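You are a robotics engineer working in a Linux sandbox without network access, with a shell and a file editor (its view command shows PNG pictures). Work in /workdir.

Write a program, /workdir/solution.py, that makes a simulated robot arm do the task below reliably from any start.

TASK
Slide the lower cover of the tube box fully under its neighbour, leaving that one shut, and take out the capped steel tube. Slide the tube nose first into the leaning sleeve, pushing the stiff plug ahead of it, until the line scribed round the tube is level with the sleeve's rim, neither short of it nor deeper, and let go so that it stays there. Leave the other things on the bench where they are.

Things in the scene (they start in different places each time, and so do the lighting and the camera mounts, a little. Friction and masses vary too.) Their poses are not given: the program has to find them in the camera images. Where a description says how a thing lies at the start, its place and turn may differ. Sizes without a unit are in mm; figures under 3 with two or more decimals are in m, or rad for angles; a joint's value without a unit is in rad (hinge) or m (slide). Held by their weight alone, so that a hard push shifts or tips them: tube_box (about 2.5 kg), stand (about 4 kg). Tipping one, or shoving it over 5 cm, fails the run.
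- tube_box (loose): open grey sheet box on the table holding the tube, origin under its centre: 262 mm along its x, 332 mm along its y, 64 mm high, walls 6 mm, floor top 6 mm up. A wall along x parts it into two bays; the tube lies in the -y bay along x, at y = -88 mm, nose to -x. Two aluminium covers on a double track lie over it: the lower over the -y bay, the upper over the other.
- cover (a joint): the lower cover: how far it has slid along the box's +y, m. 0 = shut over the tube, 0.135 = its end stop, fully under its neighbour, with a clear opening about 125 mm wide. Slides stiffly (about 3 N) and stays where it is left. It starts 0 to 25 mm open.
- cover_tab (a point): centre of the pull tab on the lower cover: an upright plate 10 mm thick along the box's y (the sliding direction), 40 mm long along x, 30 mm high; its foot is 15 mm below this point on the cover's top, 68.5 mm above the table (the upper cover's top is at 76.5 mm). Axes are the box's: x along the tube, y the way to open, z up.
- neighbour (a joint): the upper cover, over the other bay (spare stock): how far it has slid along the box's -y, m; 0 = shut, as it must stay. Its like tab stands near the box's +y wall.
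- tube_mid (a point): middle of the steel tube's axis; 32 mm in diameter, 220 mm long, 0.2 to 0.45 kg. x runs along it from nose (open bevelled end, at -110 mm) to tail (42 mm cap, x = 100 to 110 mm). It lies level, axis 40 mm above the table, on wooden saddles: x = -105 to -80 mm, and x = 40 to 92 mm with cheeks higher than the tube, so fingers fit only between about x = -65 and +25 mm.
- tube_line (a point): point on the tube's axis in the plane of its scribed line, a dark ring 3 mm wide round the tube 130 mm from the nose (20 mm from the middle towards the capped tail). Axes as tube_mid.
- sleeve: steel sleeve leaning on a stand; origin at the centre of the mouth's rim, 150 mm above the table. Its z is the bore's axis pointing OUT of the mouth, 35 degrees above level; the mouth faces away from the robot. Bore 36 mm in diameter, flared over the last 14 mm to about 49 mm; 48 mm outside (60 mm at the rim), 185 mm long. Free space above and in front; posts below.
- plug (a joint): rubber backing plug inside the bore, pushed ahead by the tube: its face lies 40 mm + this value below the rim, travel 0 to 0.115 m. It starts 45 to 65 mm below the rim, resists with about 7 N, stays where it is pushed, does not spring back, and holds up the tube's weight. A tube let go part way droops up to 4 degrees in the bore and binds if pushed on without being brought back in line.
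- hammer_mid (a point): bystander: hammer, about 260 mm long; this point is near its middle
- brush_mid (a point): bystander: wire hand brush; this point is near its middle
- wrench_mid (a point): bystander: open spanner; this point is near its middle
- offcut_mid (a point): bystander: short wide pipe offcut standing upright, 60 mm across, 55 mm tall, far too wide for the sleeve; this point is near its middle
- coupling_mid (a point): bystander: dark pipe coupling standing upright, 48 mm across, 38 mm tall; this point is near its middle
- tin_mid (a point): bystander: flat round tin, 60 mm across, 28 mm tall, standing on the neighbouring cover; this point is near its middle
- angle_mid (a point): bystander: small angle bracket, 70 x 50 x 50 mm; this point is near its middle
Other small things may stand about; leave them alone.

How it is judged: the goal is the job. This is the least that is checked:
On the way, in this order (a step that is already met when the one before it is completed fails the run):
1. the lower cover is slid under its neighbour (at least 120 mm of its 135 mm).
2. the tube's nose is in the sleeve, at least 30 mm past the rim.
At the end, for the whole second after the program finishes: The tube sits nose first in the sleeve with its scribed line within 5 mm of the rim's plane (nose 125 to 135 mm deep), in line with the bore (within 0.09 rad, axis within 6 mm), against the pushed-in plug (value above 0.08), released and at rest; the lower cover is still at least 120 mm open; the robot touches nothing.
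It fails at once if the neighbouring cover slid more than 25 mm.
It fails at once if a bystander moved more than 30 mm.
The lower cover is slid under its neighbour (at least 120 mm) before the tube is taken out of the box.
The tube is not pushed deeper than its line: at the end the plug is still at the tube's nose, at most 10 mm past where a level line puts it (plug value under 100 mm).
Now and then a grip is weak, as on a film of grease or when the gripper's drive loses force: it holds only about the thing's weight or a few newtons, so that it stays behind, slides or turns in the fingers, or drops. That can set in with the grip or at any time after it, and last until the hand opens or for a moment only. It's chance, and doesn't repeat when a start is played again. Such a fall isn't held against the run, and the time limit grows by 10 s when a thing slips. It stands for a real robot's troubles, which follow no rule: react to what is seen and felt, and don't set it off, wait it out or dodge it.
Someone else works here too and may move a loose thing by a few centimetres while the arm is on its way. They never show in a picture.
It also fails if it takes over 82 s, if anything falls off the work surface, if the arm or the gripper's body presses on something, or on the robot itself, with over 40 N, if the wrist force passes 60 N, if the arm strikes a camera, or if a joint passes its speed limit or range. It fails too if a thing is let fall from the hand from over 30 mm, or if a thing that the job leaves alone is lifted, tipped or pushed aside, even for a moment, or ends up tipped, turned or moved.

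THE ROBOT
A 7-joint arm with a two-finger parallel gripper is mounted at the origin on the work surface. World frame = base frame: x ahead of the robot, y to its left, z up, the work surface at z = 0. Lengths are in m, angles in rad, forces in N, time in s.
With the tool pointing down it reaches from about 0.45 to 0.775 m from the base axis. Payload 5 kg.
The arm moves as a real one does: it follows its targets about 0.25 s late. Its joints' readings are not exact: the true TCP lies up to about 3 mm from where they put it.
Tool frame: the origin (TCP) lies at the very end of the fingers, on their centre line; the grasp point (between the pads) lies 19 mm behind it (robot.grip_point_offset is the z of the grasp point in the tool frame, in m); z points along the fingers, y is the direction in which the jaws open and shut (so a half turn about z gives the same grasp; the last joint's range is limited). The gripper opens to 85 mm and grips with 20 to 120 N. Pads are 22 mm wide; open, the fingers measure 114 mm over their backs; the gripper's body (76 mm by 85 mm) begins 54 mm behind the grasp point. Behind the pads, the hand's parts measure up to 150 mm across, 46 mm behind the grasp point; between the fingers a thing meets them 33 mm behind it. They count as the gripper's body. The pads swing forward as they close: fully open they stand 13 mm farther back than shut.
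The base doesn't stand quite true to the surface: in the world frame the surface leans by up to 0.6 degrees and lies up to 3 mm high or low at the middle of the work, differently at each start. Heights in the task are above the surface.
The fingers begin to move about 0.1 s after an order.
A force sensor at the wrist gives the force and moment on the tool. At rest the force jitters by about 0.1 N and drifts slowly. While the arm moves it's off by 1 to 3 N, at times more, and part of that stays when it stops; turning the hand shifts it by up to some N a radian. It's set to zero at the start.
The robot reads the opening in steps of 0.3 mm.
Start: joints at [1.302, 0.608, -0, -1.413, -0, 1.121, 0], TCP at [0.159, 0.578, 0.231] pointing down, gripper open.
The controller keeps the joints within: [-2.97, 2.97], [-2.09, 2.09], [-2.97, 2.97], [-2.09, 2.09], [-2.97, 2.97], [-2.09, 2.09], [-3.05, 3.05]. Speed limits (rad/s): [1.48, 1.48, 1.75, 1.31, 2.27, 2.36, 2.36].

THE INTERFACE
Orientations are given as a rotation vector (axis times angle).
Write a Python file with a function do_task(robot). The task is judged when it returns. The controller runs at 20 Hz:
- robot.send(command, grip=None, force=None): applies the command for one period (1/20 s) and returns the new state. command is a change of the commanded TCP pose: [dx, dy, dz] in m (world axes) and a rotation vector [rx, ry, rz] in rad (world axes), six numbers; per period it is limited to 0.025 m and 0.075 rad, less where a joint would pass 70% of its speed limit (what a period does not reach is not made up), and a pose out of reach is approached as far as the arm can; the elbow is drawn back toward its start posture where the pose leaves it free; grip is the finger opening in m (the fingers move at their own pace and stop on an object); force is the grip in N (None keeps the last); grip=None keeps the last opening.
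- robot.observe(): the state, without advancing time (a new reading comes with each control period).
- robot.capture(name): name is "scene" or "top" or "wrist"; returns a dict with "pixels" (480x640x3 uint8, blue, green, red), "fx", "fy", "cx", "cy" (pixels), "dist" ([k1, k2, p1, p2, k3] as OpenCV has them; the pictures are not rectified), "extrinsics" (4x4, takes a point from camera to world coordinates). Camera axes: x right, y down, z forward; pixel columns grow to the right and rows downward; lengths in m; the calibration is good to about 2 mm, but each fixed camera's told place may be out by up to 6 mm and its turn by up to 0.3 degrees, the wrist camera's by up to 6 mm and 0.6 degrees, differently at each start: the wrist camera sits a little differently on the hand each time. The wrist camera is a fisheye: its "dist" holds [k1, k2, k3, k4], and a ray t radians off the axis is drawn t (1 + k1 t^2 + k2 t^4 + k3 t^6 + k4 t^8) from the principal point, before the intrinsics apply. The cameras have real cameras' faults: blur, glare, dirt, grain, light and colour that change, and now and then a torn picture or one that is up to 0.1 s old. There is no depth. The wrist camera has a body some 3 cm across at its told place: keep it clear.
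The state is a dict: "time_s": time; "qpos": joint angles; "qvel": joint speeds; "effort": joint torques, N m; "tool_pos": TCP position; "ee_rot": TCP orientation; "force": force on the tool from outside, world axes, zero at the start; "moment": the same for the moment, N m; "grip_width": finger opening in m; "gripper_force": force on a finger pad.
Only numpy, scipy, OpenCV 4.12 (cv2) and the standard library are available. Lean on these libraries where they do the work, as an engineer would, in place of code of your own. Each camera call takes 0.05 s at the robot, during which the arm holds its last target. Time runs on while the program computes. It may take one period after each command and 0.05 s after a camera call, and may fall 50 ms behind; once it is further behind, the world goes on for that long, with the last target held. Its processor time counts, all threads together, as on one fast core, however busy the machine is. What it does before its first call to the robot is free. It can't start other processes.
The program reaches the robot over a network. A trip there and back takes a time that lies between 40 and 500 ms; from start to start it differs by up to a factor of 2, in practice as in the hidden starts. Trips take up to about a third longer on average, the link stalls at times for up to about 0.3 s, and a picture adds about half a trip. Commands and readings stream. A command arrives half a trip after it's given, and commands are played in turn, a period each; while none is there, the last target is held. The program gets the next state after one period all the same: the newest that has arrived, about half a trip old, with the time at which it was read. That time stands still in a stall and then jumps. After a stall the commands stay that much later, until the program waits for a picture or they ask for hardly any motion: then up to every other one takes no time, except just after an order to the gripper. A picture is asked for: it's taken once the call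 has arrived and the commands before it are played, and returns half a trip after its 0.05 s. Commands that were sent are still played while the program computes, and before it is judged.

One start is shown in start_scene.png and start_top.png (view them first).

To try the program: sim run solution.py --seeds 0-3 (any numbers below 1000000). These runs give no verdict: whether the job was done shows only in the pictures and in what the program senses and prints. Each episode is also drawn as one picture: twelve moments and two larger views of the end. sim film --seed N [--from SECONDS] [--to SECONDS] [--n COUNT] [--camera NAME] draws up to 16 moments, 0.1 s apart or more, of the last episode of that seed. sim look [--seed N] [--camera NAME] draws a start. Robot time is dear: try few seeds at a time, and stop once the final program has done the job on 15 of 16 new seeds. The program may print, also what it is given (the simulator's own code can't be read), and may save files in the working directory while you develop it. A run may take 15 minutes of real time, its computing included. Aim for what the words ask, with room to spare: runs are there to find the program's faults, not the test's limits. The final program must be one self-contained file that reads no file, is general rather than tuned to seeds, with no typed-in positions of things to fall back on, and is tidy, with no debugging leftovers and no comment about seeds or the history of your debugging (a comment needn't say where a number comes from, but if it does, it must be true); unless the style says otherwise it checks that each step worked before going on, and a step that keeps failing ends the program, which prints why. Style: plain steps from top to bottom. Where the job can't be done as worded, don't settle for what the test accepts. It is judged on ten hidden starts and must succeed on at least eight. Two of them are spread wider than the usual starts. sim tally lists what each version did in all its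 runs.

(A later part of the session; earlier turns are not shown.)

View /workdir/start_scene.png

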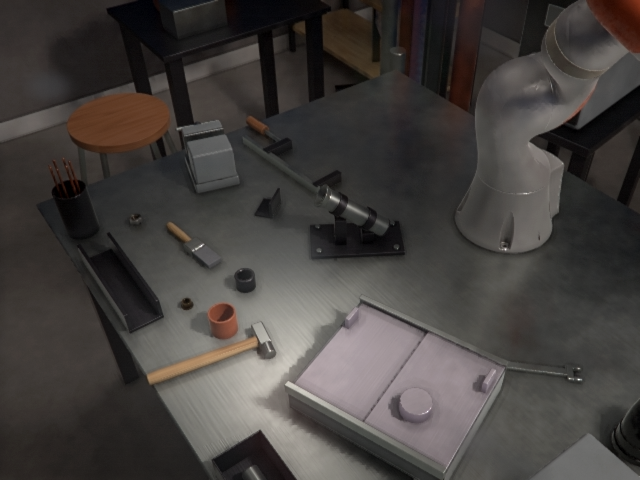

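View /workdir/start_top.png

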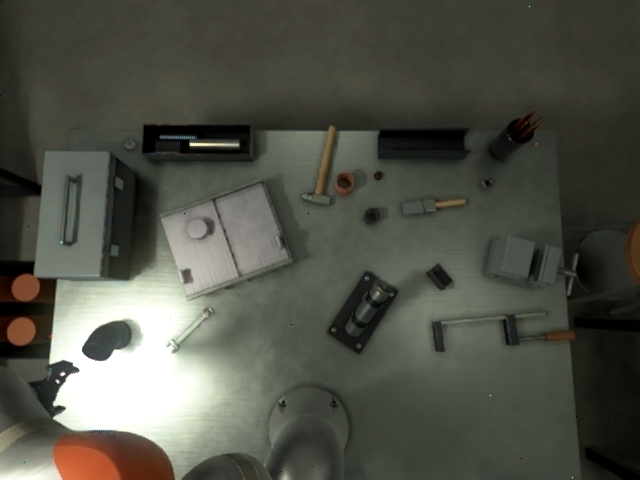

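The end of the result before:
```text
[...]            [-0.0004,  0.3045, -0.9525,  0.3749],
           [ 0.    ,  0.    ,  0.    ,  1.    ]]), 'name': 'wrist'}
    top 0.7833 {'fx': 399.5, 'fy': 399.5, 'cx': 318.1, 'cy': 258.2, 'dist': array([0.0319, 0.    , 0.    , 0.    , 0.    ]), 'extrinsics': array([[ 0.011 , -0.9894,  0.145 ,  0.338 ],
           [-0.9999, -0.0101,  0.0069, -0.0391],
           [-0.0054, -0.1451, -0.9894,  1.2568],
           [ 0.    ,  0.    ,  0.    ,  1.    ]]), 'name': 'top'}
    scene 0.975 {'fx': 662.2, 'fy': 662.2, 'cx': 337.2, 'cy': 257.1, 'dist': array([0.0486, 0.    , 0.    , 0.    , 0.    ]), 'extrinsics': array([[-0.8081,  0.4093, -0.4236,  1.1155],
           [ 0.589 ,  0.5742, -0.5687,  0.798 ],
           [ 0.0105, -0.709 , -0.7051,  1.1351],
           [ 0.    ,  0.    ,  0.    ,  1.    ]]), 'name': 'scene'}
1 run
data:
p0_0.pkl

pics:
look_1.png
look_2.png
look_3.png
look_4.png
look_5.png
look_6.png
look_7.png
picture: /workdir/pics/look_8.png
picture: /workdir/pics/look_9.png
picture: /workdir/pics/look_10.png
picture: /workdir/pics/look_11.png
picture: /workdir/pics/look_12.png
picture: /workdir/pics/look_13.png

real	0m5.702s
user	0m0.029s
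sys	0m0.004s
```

```bash
cd /workdir; python3 -c "
import cv2,numpy as np
I=[cv2.resize(cv2.imread(f'pics/look_{i}.png')[110:410,110:470],None,fx=1.8,fy=1.8,interpolation=cv2.INTER_CUBIC) for i in range(8,14)]
cv2.imwrite('m.png',np.vstack([np.hstack(I[0:3]),np.hstack(I[3:6])]))"
```

View /workdir/m.png

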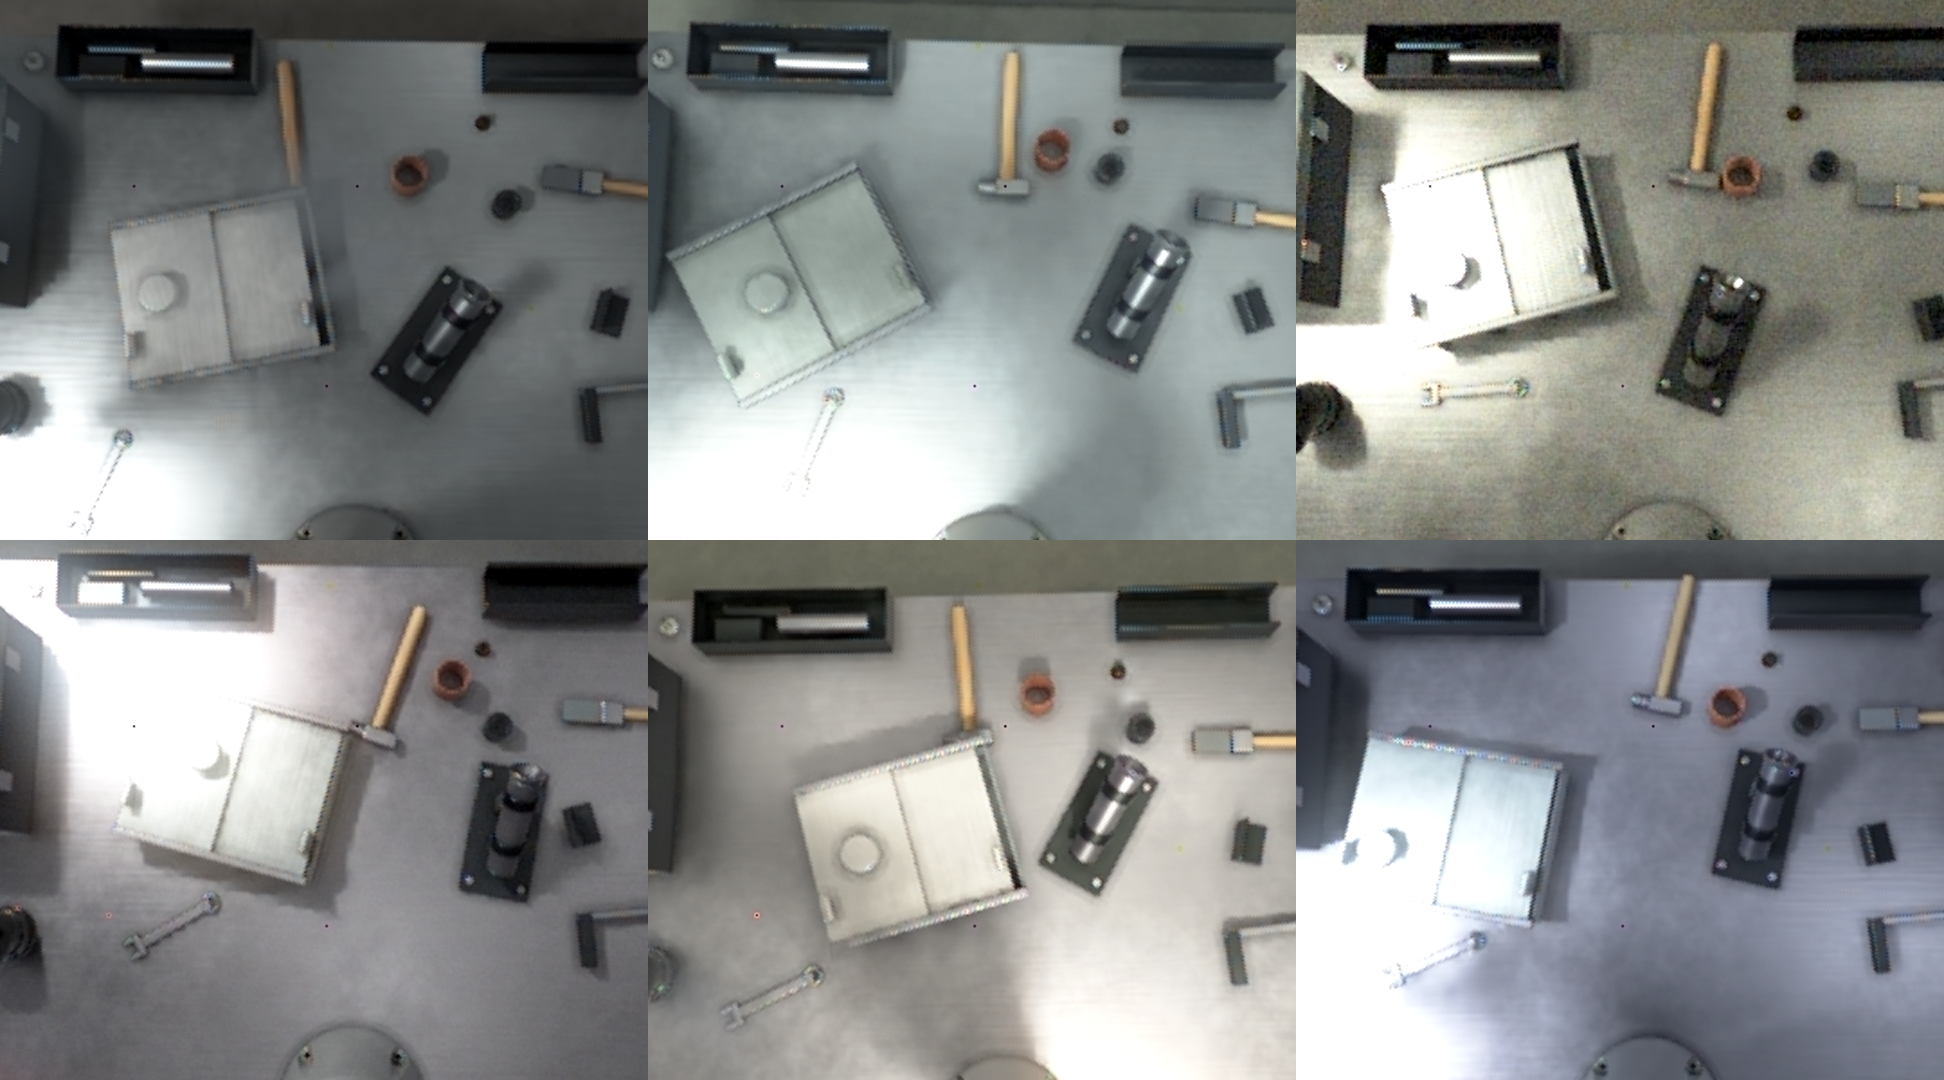

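```bash
cd /workdir; cat > probe1.py <<'E'
import numpy as np, pickle, time, os
from scipy.spatial.transform import Rotation as Rot
def hand(yaw,tilt=0):
    return Rot.from_euler('z',yaw)*Rot.from_euler('y',-tilt)*Rot.from_matrix(np.diag([-1.,1,-1]))
def do_task(robot):
    np.set_printoptions(precision=4,suppress=True)
    s=robot.observe(); P=[s['tool_pos'].copy(),Rot.from_rotvec(s['ee_rot'])]
    print(P[1].as_matrix())
    out=[];log=[]
    def send(d,**k):
        s=robot.send(d,**k); log.append((s,P[0].copy(),P[1].as_rotvec())); return s
    def move(p,R,grip=None):
        dp=np.array(p)-P[0]; dr=(R*P[1].inv()).as_rotvec()
        n=int(max(np.linalg.norm(dp)/.2,np.linalg.norm(dr)/.6,.5)*20)
        u=np.diff((1-np.cos(np.linspace(0,np.pi,n+1)))/2)
        for k in u:
            P[0]=P[0]+dp*k;P[1]=Rot.from_rotvec(dr*k)*P[1]
            send(np.r_[dp*k,dr*k],grip=grip)
        for i in range(12): s=send(np.zeros(6))
        print(s['time_s'],s['tool_pos']-P[0],(Rot.from_rotvec(s['ee_rot'])*R.inv()).as_rotvec(),s['force'],s['qpos'],s['grip_width'])
    def cap(n):
        c=robot.capture(n); c['name']=n; c['state']=robot.observe(); out.append(c)
    for n in ['top','scene','wrist']: cap(n)
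    X=Rot.from_euler('z',np.pi) if P[1].as_matrix()[1,0]>0 else Rot.identity()
    h=lambda a,b=0:hand(a,b)*X
    move([.48,.26,.23],h(0.1)); cap('wrist')
    move([.48,.14,.15],h(0.1),0); cap('wrist')
    move([.50,-.17,.27],h(-.3),.05); cap('wrist')
    move([.58,-.21,.25],h(-.3,.2),.085); cap('wrist')
    i=len(os.listdir('data'))
    pickle.dump((out,log),open(f'data/p1_{i}.pkl','wb'))
E
sim run probe1.py --seeds 0-1; ls data pics
```

```text
seed 0: ran (10.28 s)
  peaks (forces smoothed over 0.04 s; joint_speed as a share of its limit): {'wrist_N': 1.73, 'joint_speed': 0.32}
  printed:
    [[ 0.2656  0.9641 -0.    ]
     [ 0.9641 -0.2656 -0.    ]
     [-0.     -0.     -1.    ]]
    3.4333 [-0.0004  0.0004 -0.    ] [-0.      0.      0.0014] [ 3.1123 -3.3226 -0.0954] [ 0.6696  0.5047 -0.2362 -1.6001  0.1307  1.0523  0.2956] 0.08536500000000001
    4.95 [0.0001 0.001  0.0007] [-0.      0.0001 -0.0001] [ 3.3311 -3.2373 -0.326 ] [ 0.4112  0.5263 -0.1617 -1.8048  0.1109  0.8193  0.0953] 0.0
    7.4167 [-0.      0.0006 -0.0002] [-0.      0.      0.0008] [ 3.2054 -5.0756 -0.196 ] [-0.1622  0.4201 -0.218  -1.6124  0.0982  1.1199 -0.1054] 0.050085000000000005
    8.7167 [-0.0011  0.0006  0.0002] [0.0008 0.0028 0.    ] [ 3.3255 -5.0855  0.9185] [-0.2524  0.5053 -0.139  -1.5479  0.1028  0.8978 -0.124 ] 0.08505
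seed 1: ran (10.02 s)
  peaks (forces smoothed over 0.04 s; joint_speed as a share of its limit): {'wrist_N': 1.74, 'joint_speed': 0.32}
  printed:
    [[ 0.2656  0.9641 -0.    ]
     [ 0.9641 -0.2656 -0.    ]
     [-0.     -0.     -1.    ]]
    3.3167 [-0.0003  0.0003 -0.    ] [-0.      0.      0.0011] [-3.1672  0.096  -0.0088] [ 0.668   0.5046 -0.2342 -1.6     0.1295  1.0522  0.2965] 0.08536500000000001
    4.8 [0.0001 0.0008 0.0005] [-0.      0.0001 -0.0001] [-3.0164  0.1421  0.1451] [ 0.41    0.5263 -0.1605 -1.8051  0.1101  0.8189  0.0956] 0.0
    7.225 [-0.      0.0005 -0.0002] [-0.      0.      0.0007] [-4.0322  0.5041 -0.1245] [-0.1626  0.4201 -0.2176 -1.6123  0.098   1.1199 -0.1053] 0.050085000000000005
    8.5 [-0.001   0.0005  0.0002] [0.0007 0.0024 0.    ] [-4.2474  0.8941 -0.3684] [-0.253   0.5054 -0.1384 -1.5478  0.1025  0.8974 -0.1238] 0.08505
seed 0 drawn, picture: /workdir/pics/film_3_0.png
seed 1 drawn, picture: /workdir/pics/film_3_1.png
2 run
data:
p0_0.pkl
p1_1.pkl
p1_2.pkl

pics:
film_3_0.png
film_3_1.png
look_1.png
look_10.png
look_11.png
look_12.png
look_13.png
look_2.png
look_3.png
look_4.png
look_5.png
look_6.png
look_7.png
look_8.png
look_9.png
```

```bash
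cd /workdir; python3 -c "
import cv2,numpy as np,pickle
from scipy.spatial.transform import Rotation as Rot
np.set_printoptions(precision=4,suppress=True)
rows=[]
for f in (1,2):
  o,l=pickle.load(open(f'data/p1_{f}.pkl','rb'))
  for c in o[2:]:
    T=np.eye(4);T[:3,:3]=Rot.from_rotvec(c['state']['ee_rot']).as_matrix();T[:3,3]=c['state']['tool_pos']
    print((np.linalg.inv(T)@c['extrinsics'])[:3].ravel(),c['fx'],c['cx'],c['cy'])
  I=[c['pixels'] for c in o[3:]]
  cv2.imwrite(f'm{f}.png',cv2.resize(np.vstack([np.hstack(I[:2]),np.hstack(I[2:])]),None,fx=1.5,fy=1.5,interpolation=cv2.INTER_CUBIC))
"
```

View /workdir/m1.png

View /workdir/m2.png

```text
[ 0.001  -0.9525 -0.3045  0.0774  1.      0.0011 -0.0001 -0.0144  0.0004
 -0.3045  0.9525 -0.1435] 247.98000000000002 318.444 239.408
[ 0.0013 -0.9525 -0.3045  0.0774  1.      0.0014  0.     -0.0146  0.0004
 -0.3045  0.9525 -0.1435] 247.98000000000002 318.444 239.408
[ 0.001  -0.9525 -0.3045  0.0775  1.      0.001  -0.0001 -0.0147  0.0004
 -0.3045  0.9525 -0.1437] 247.98000000000002 318.444 239.408
[ 0.0012 -0.9525 -0.3045  0.0774  1.      0.0012 -0.     -0.0146  0.0004
 -0.3045  0.9525 -0.1435] 247.98000000000002 318.444 239.408
[ 0.001  -0.9523 -0.3051  0.0773  1.      0.0011 -0.0001 -0.0145  0.0004
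 -0.3051  0.9523 -0.1436] 247.98000000000002 318.444 239.408
[ 0.001  -0.9525 -0.3045  0.0774  1.      0.0011 -0.0001 -0.0144  0.0004
 -0.3045  0.9525 -0.1435] 247.98000000000002 318.444 239.408
[ 0.0013 -0.9525 -0.3045  0.0774  1.      0.0013  0.     -0.0145  0.0004
 -0.3045  0.9525 -0.1435] 247.98000000000002 318.444 239.408
[ 0.001  -0.9525 -0.3045  0.0775  1.      0.001  -0.0001 -0.0147  0.0004
 -0.3045  0.9525 -0.1437] 247.98000000000002 318.444 239.408
[ 0.0012 -0.9525 -0.3045  0.0774  1.      0.0012 -0.     -0.0146  0.0004
 -0.3045  0.9525 -0.1435] 247.98000000000002 318.444 239.408
[ 0.001  -0.9523 -0.3051  0.0773  1.      0.0011 -0.0001 -0.0145  0.0004
 -0.3051  0.9523 -0.1436] 247.98000000000002 318.444 239.408
```

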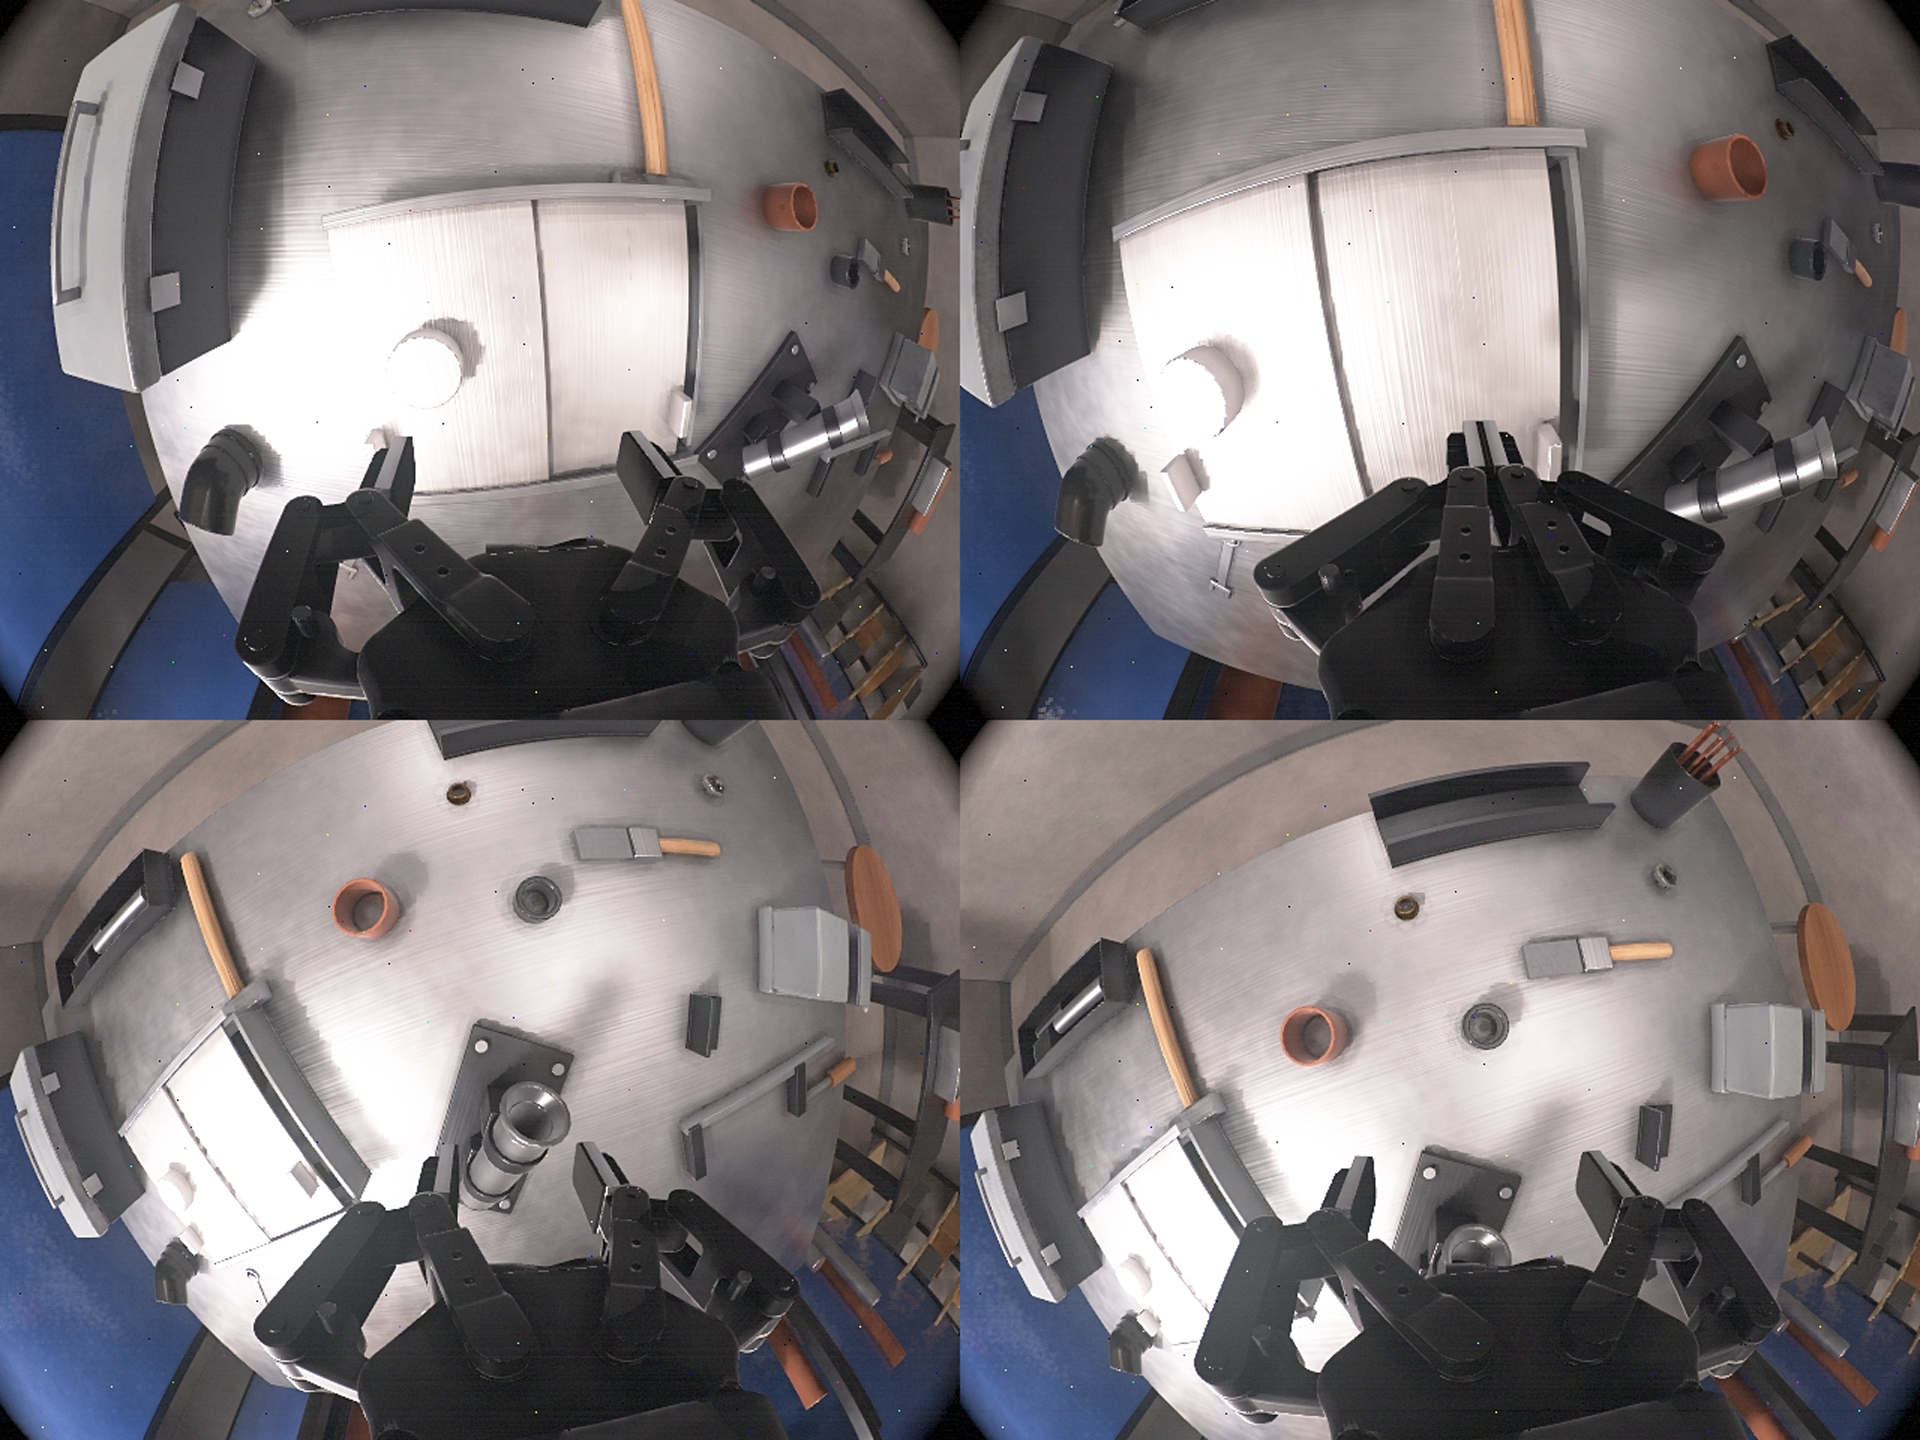

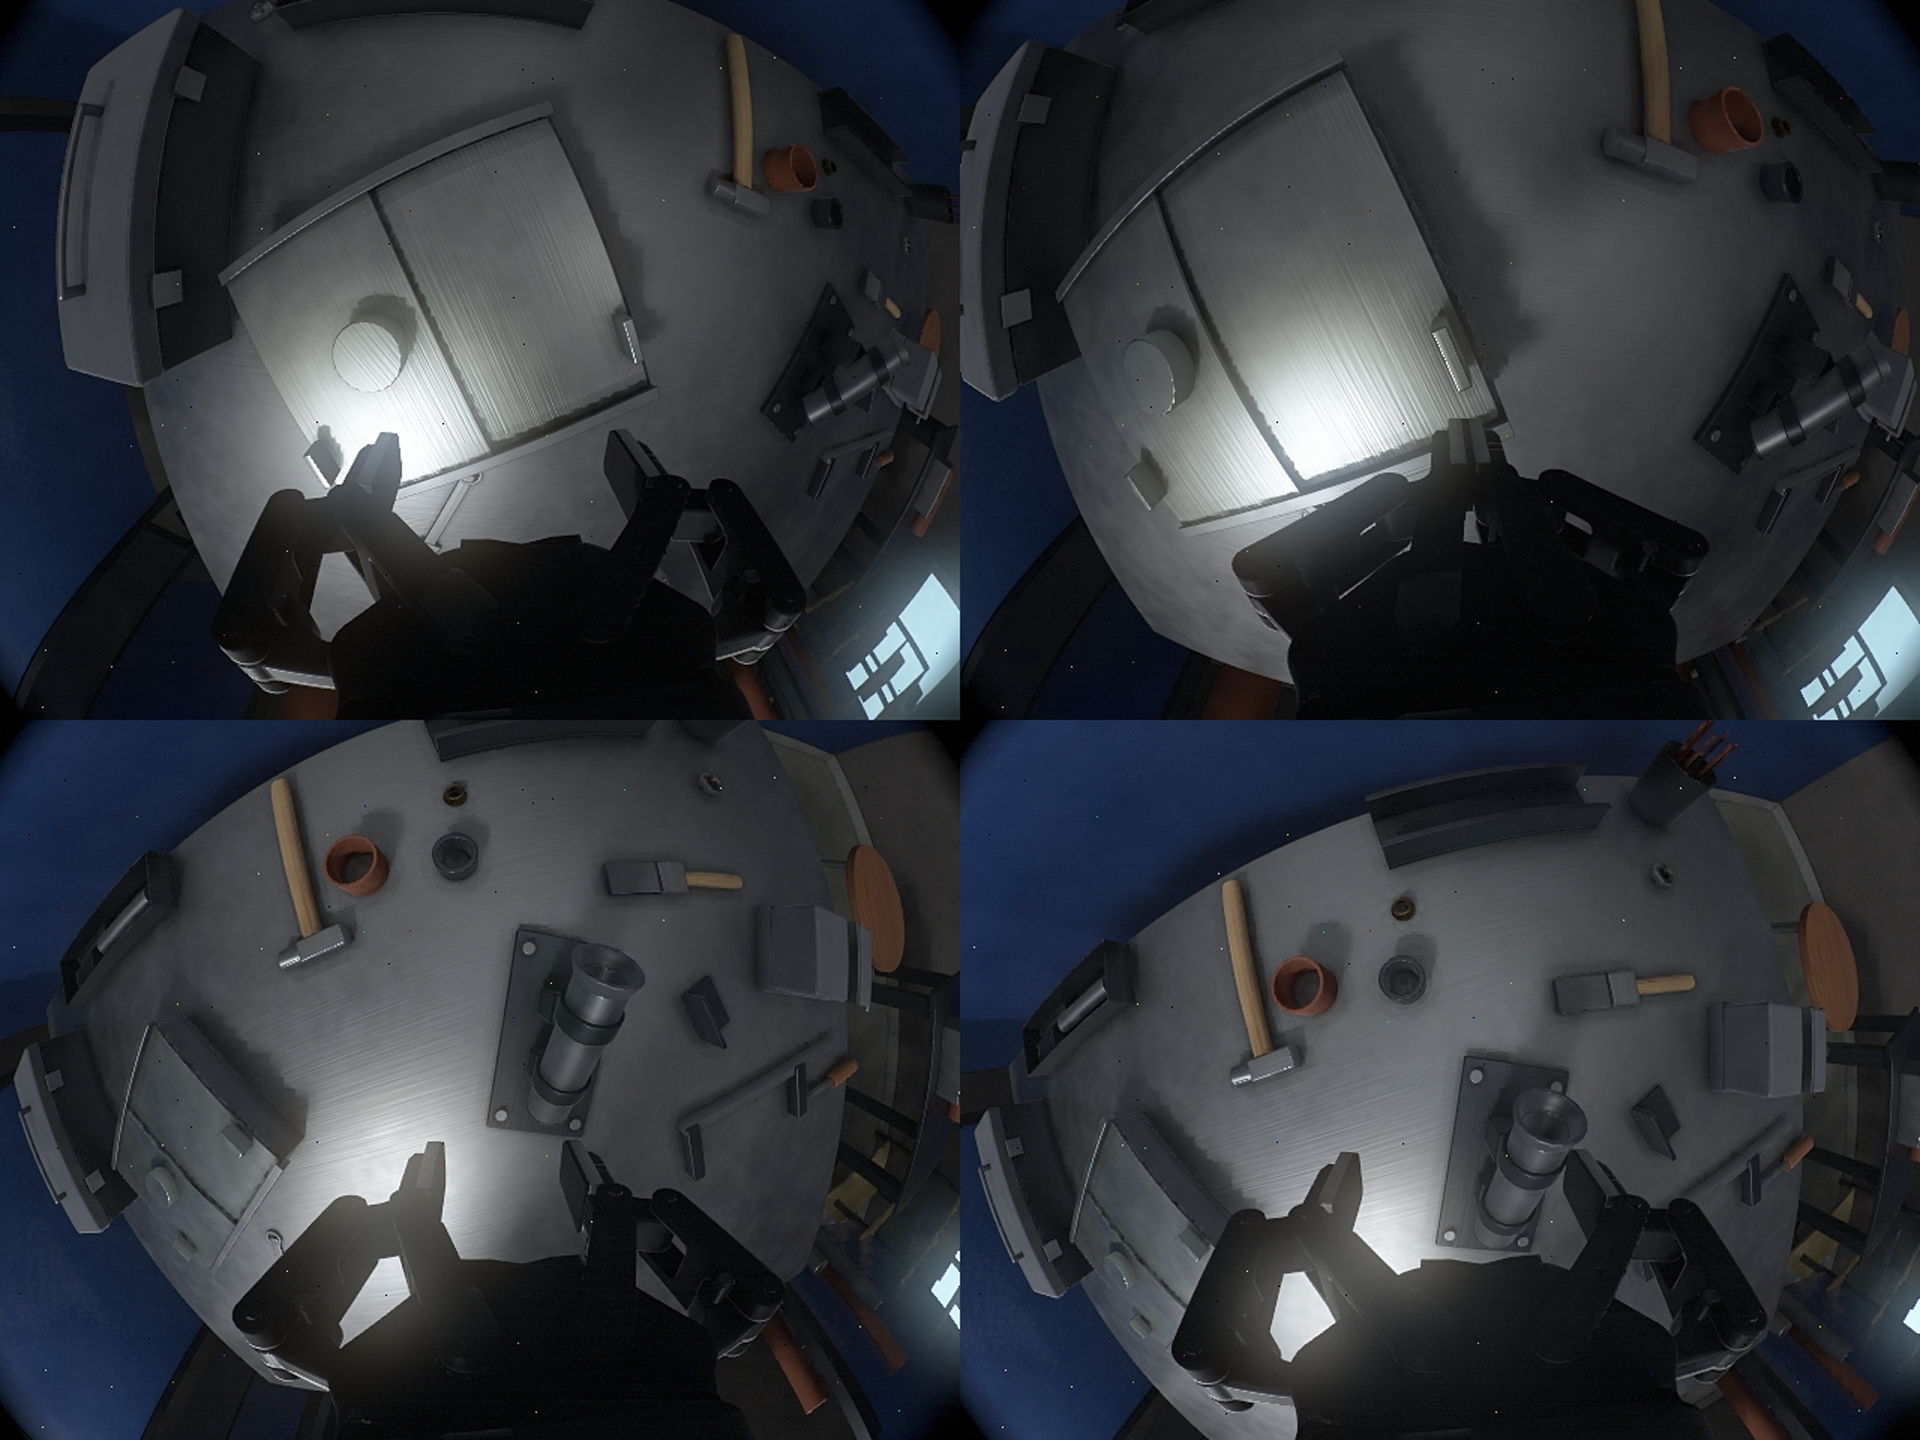

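```bash
cd /workdir; cat > viz.py <<'E'
import cv2,numpy as np,pickle
from scipy.spatial.transform import Rotation as Rot
np.set_printoptions(precision=4,suppress=True,linewidth=160)
def load(f): return pickle.load(open(f'data/{f}.pkl','rb'))
def crop(im,x0,y0,x1,y1,k,g=1.):
    a=cv2.resize(im[y0:y1,x0:x1],None,fx=k,fy=k,interpolation=cv2.INTER_CUBIC)
    return (255*(a/255.)**g).astype(np.uint8)
def grid(I,n):
    h=max(i.shape[0] for i in I);w=max(i.shape[1] for i in I)
    I=[cv2.copyMakeBorder(i,0,h-i.shape[0],0,w-i.shape[1],0) for i in I]
    while len(I)%n: I.append(I[0]*0)
    return np.vstack([np.hstack(I[i:i+n]) for i in range(0,len(I),n)])
E
python3 -c "
from viz import *
a,_=load('p1_1');b,_=load('p1_2')
cv2.imwrite('m1.png',grid([crop(c['pixels'],200,265,520,385,5,.7) for c in (a[2],b[2],a[6])],1))
cv2.imwrite('m2.png',grid([crop(a[4]['pixels'],420,200,620,380,4.5,.7),crop(a[5]['pixels'],250,180,450,360,4.5,.7),crop(b[5]['pixels'],280,120,480,300,4.5,.6),crop(b[4]['pixels'],440,160,640,340,4.5,.5)],2))
"
```

View /workdir/m1.png

View /workdir/m2.png

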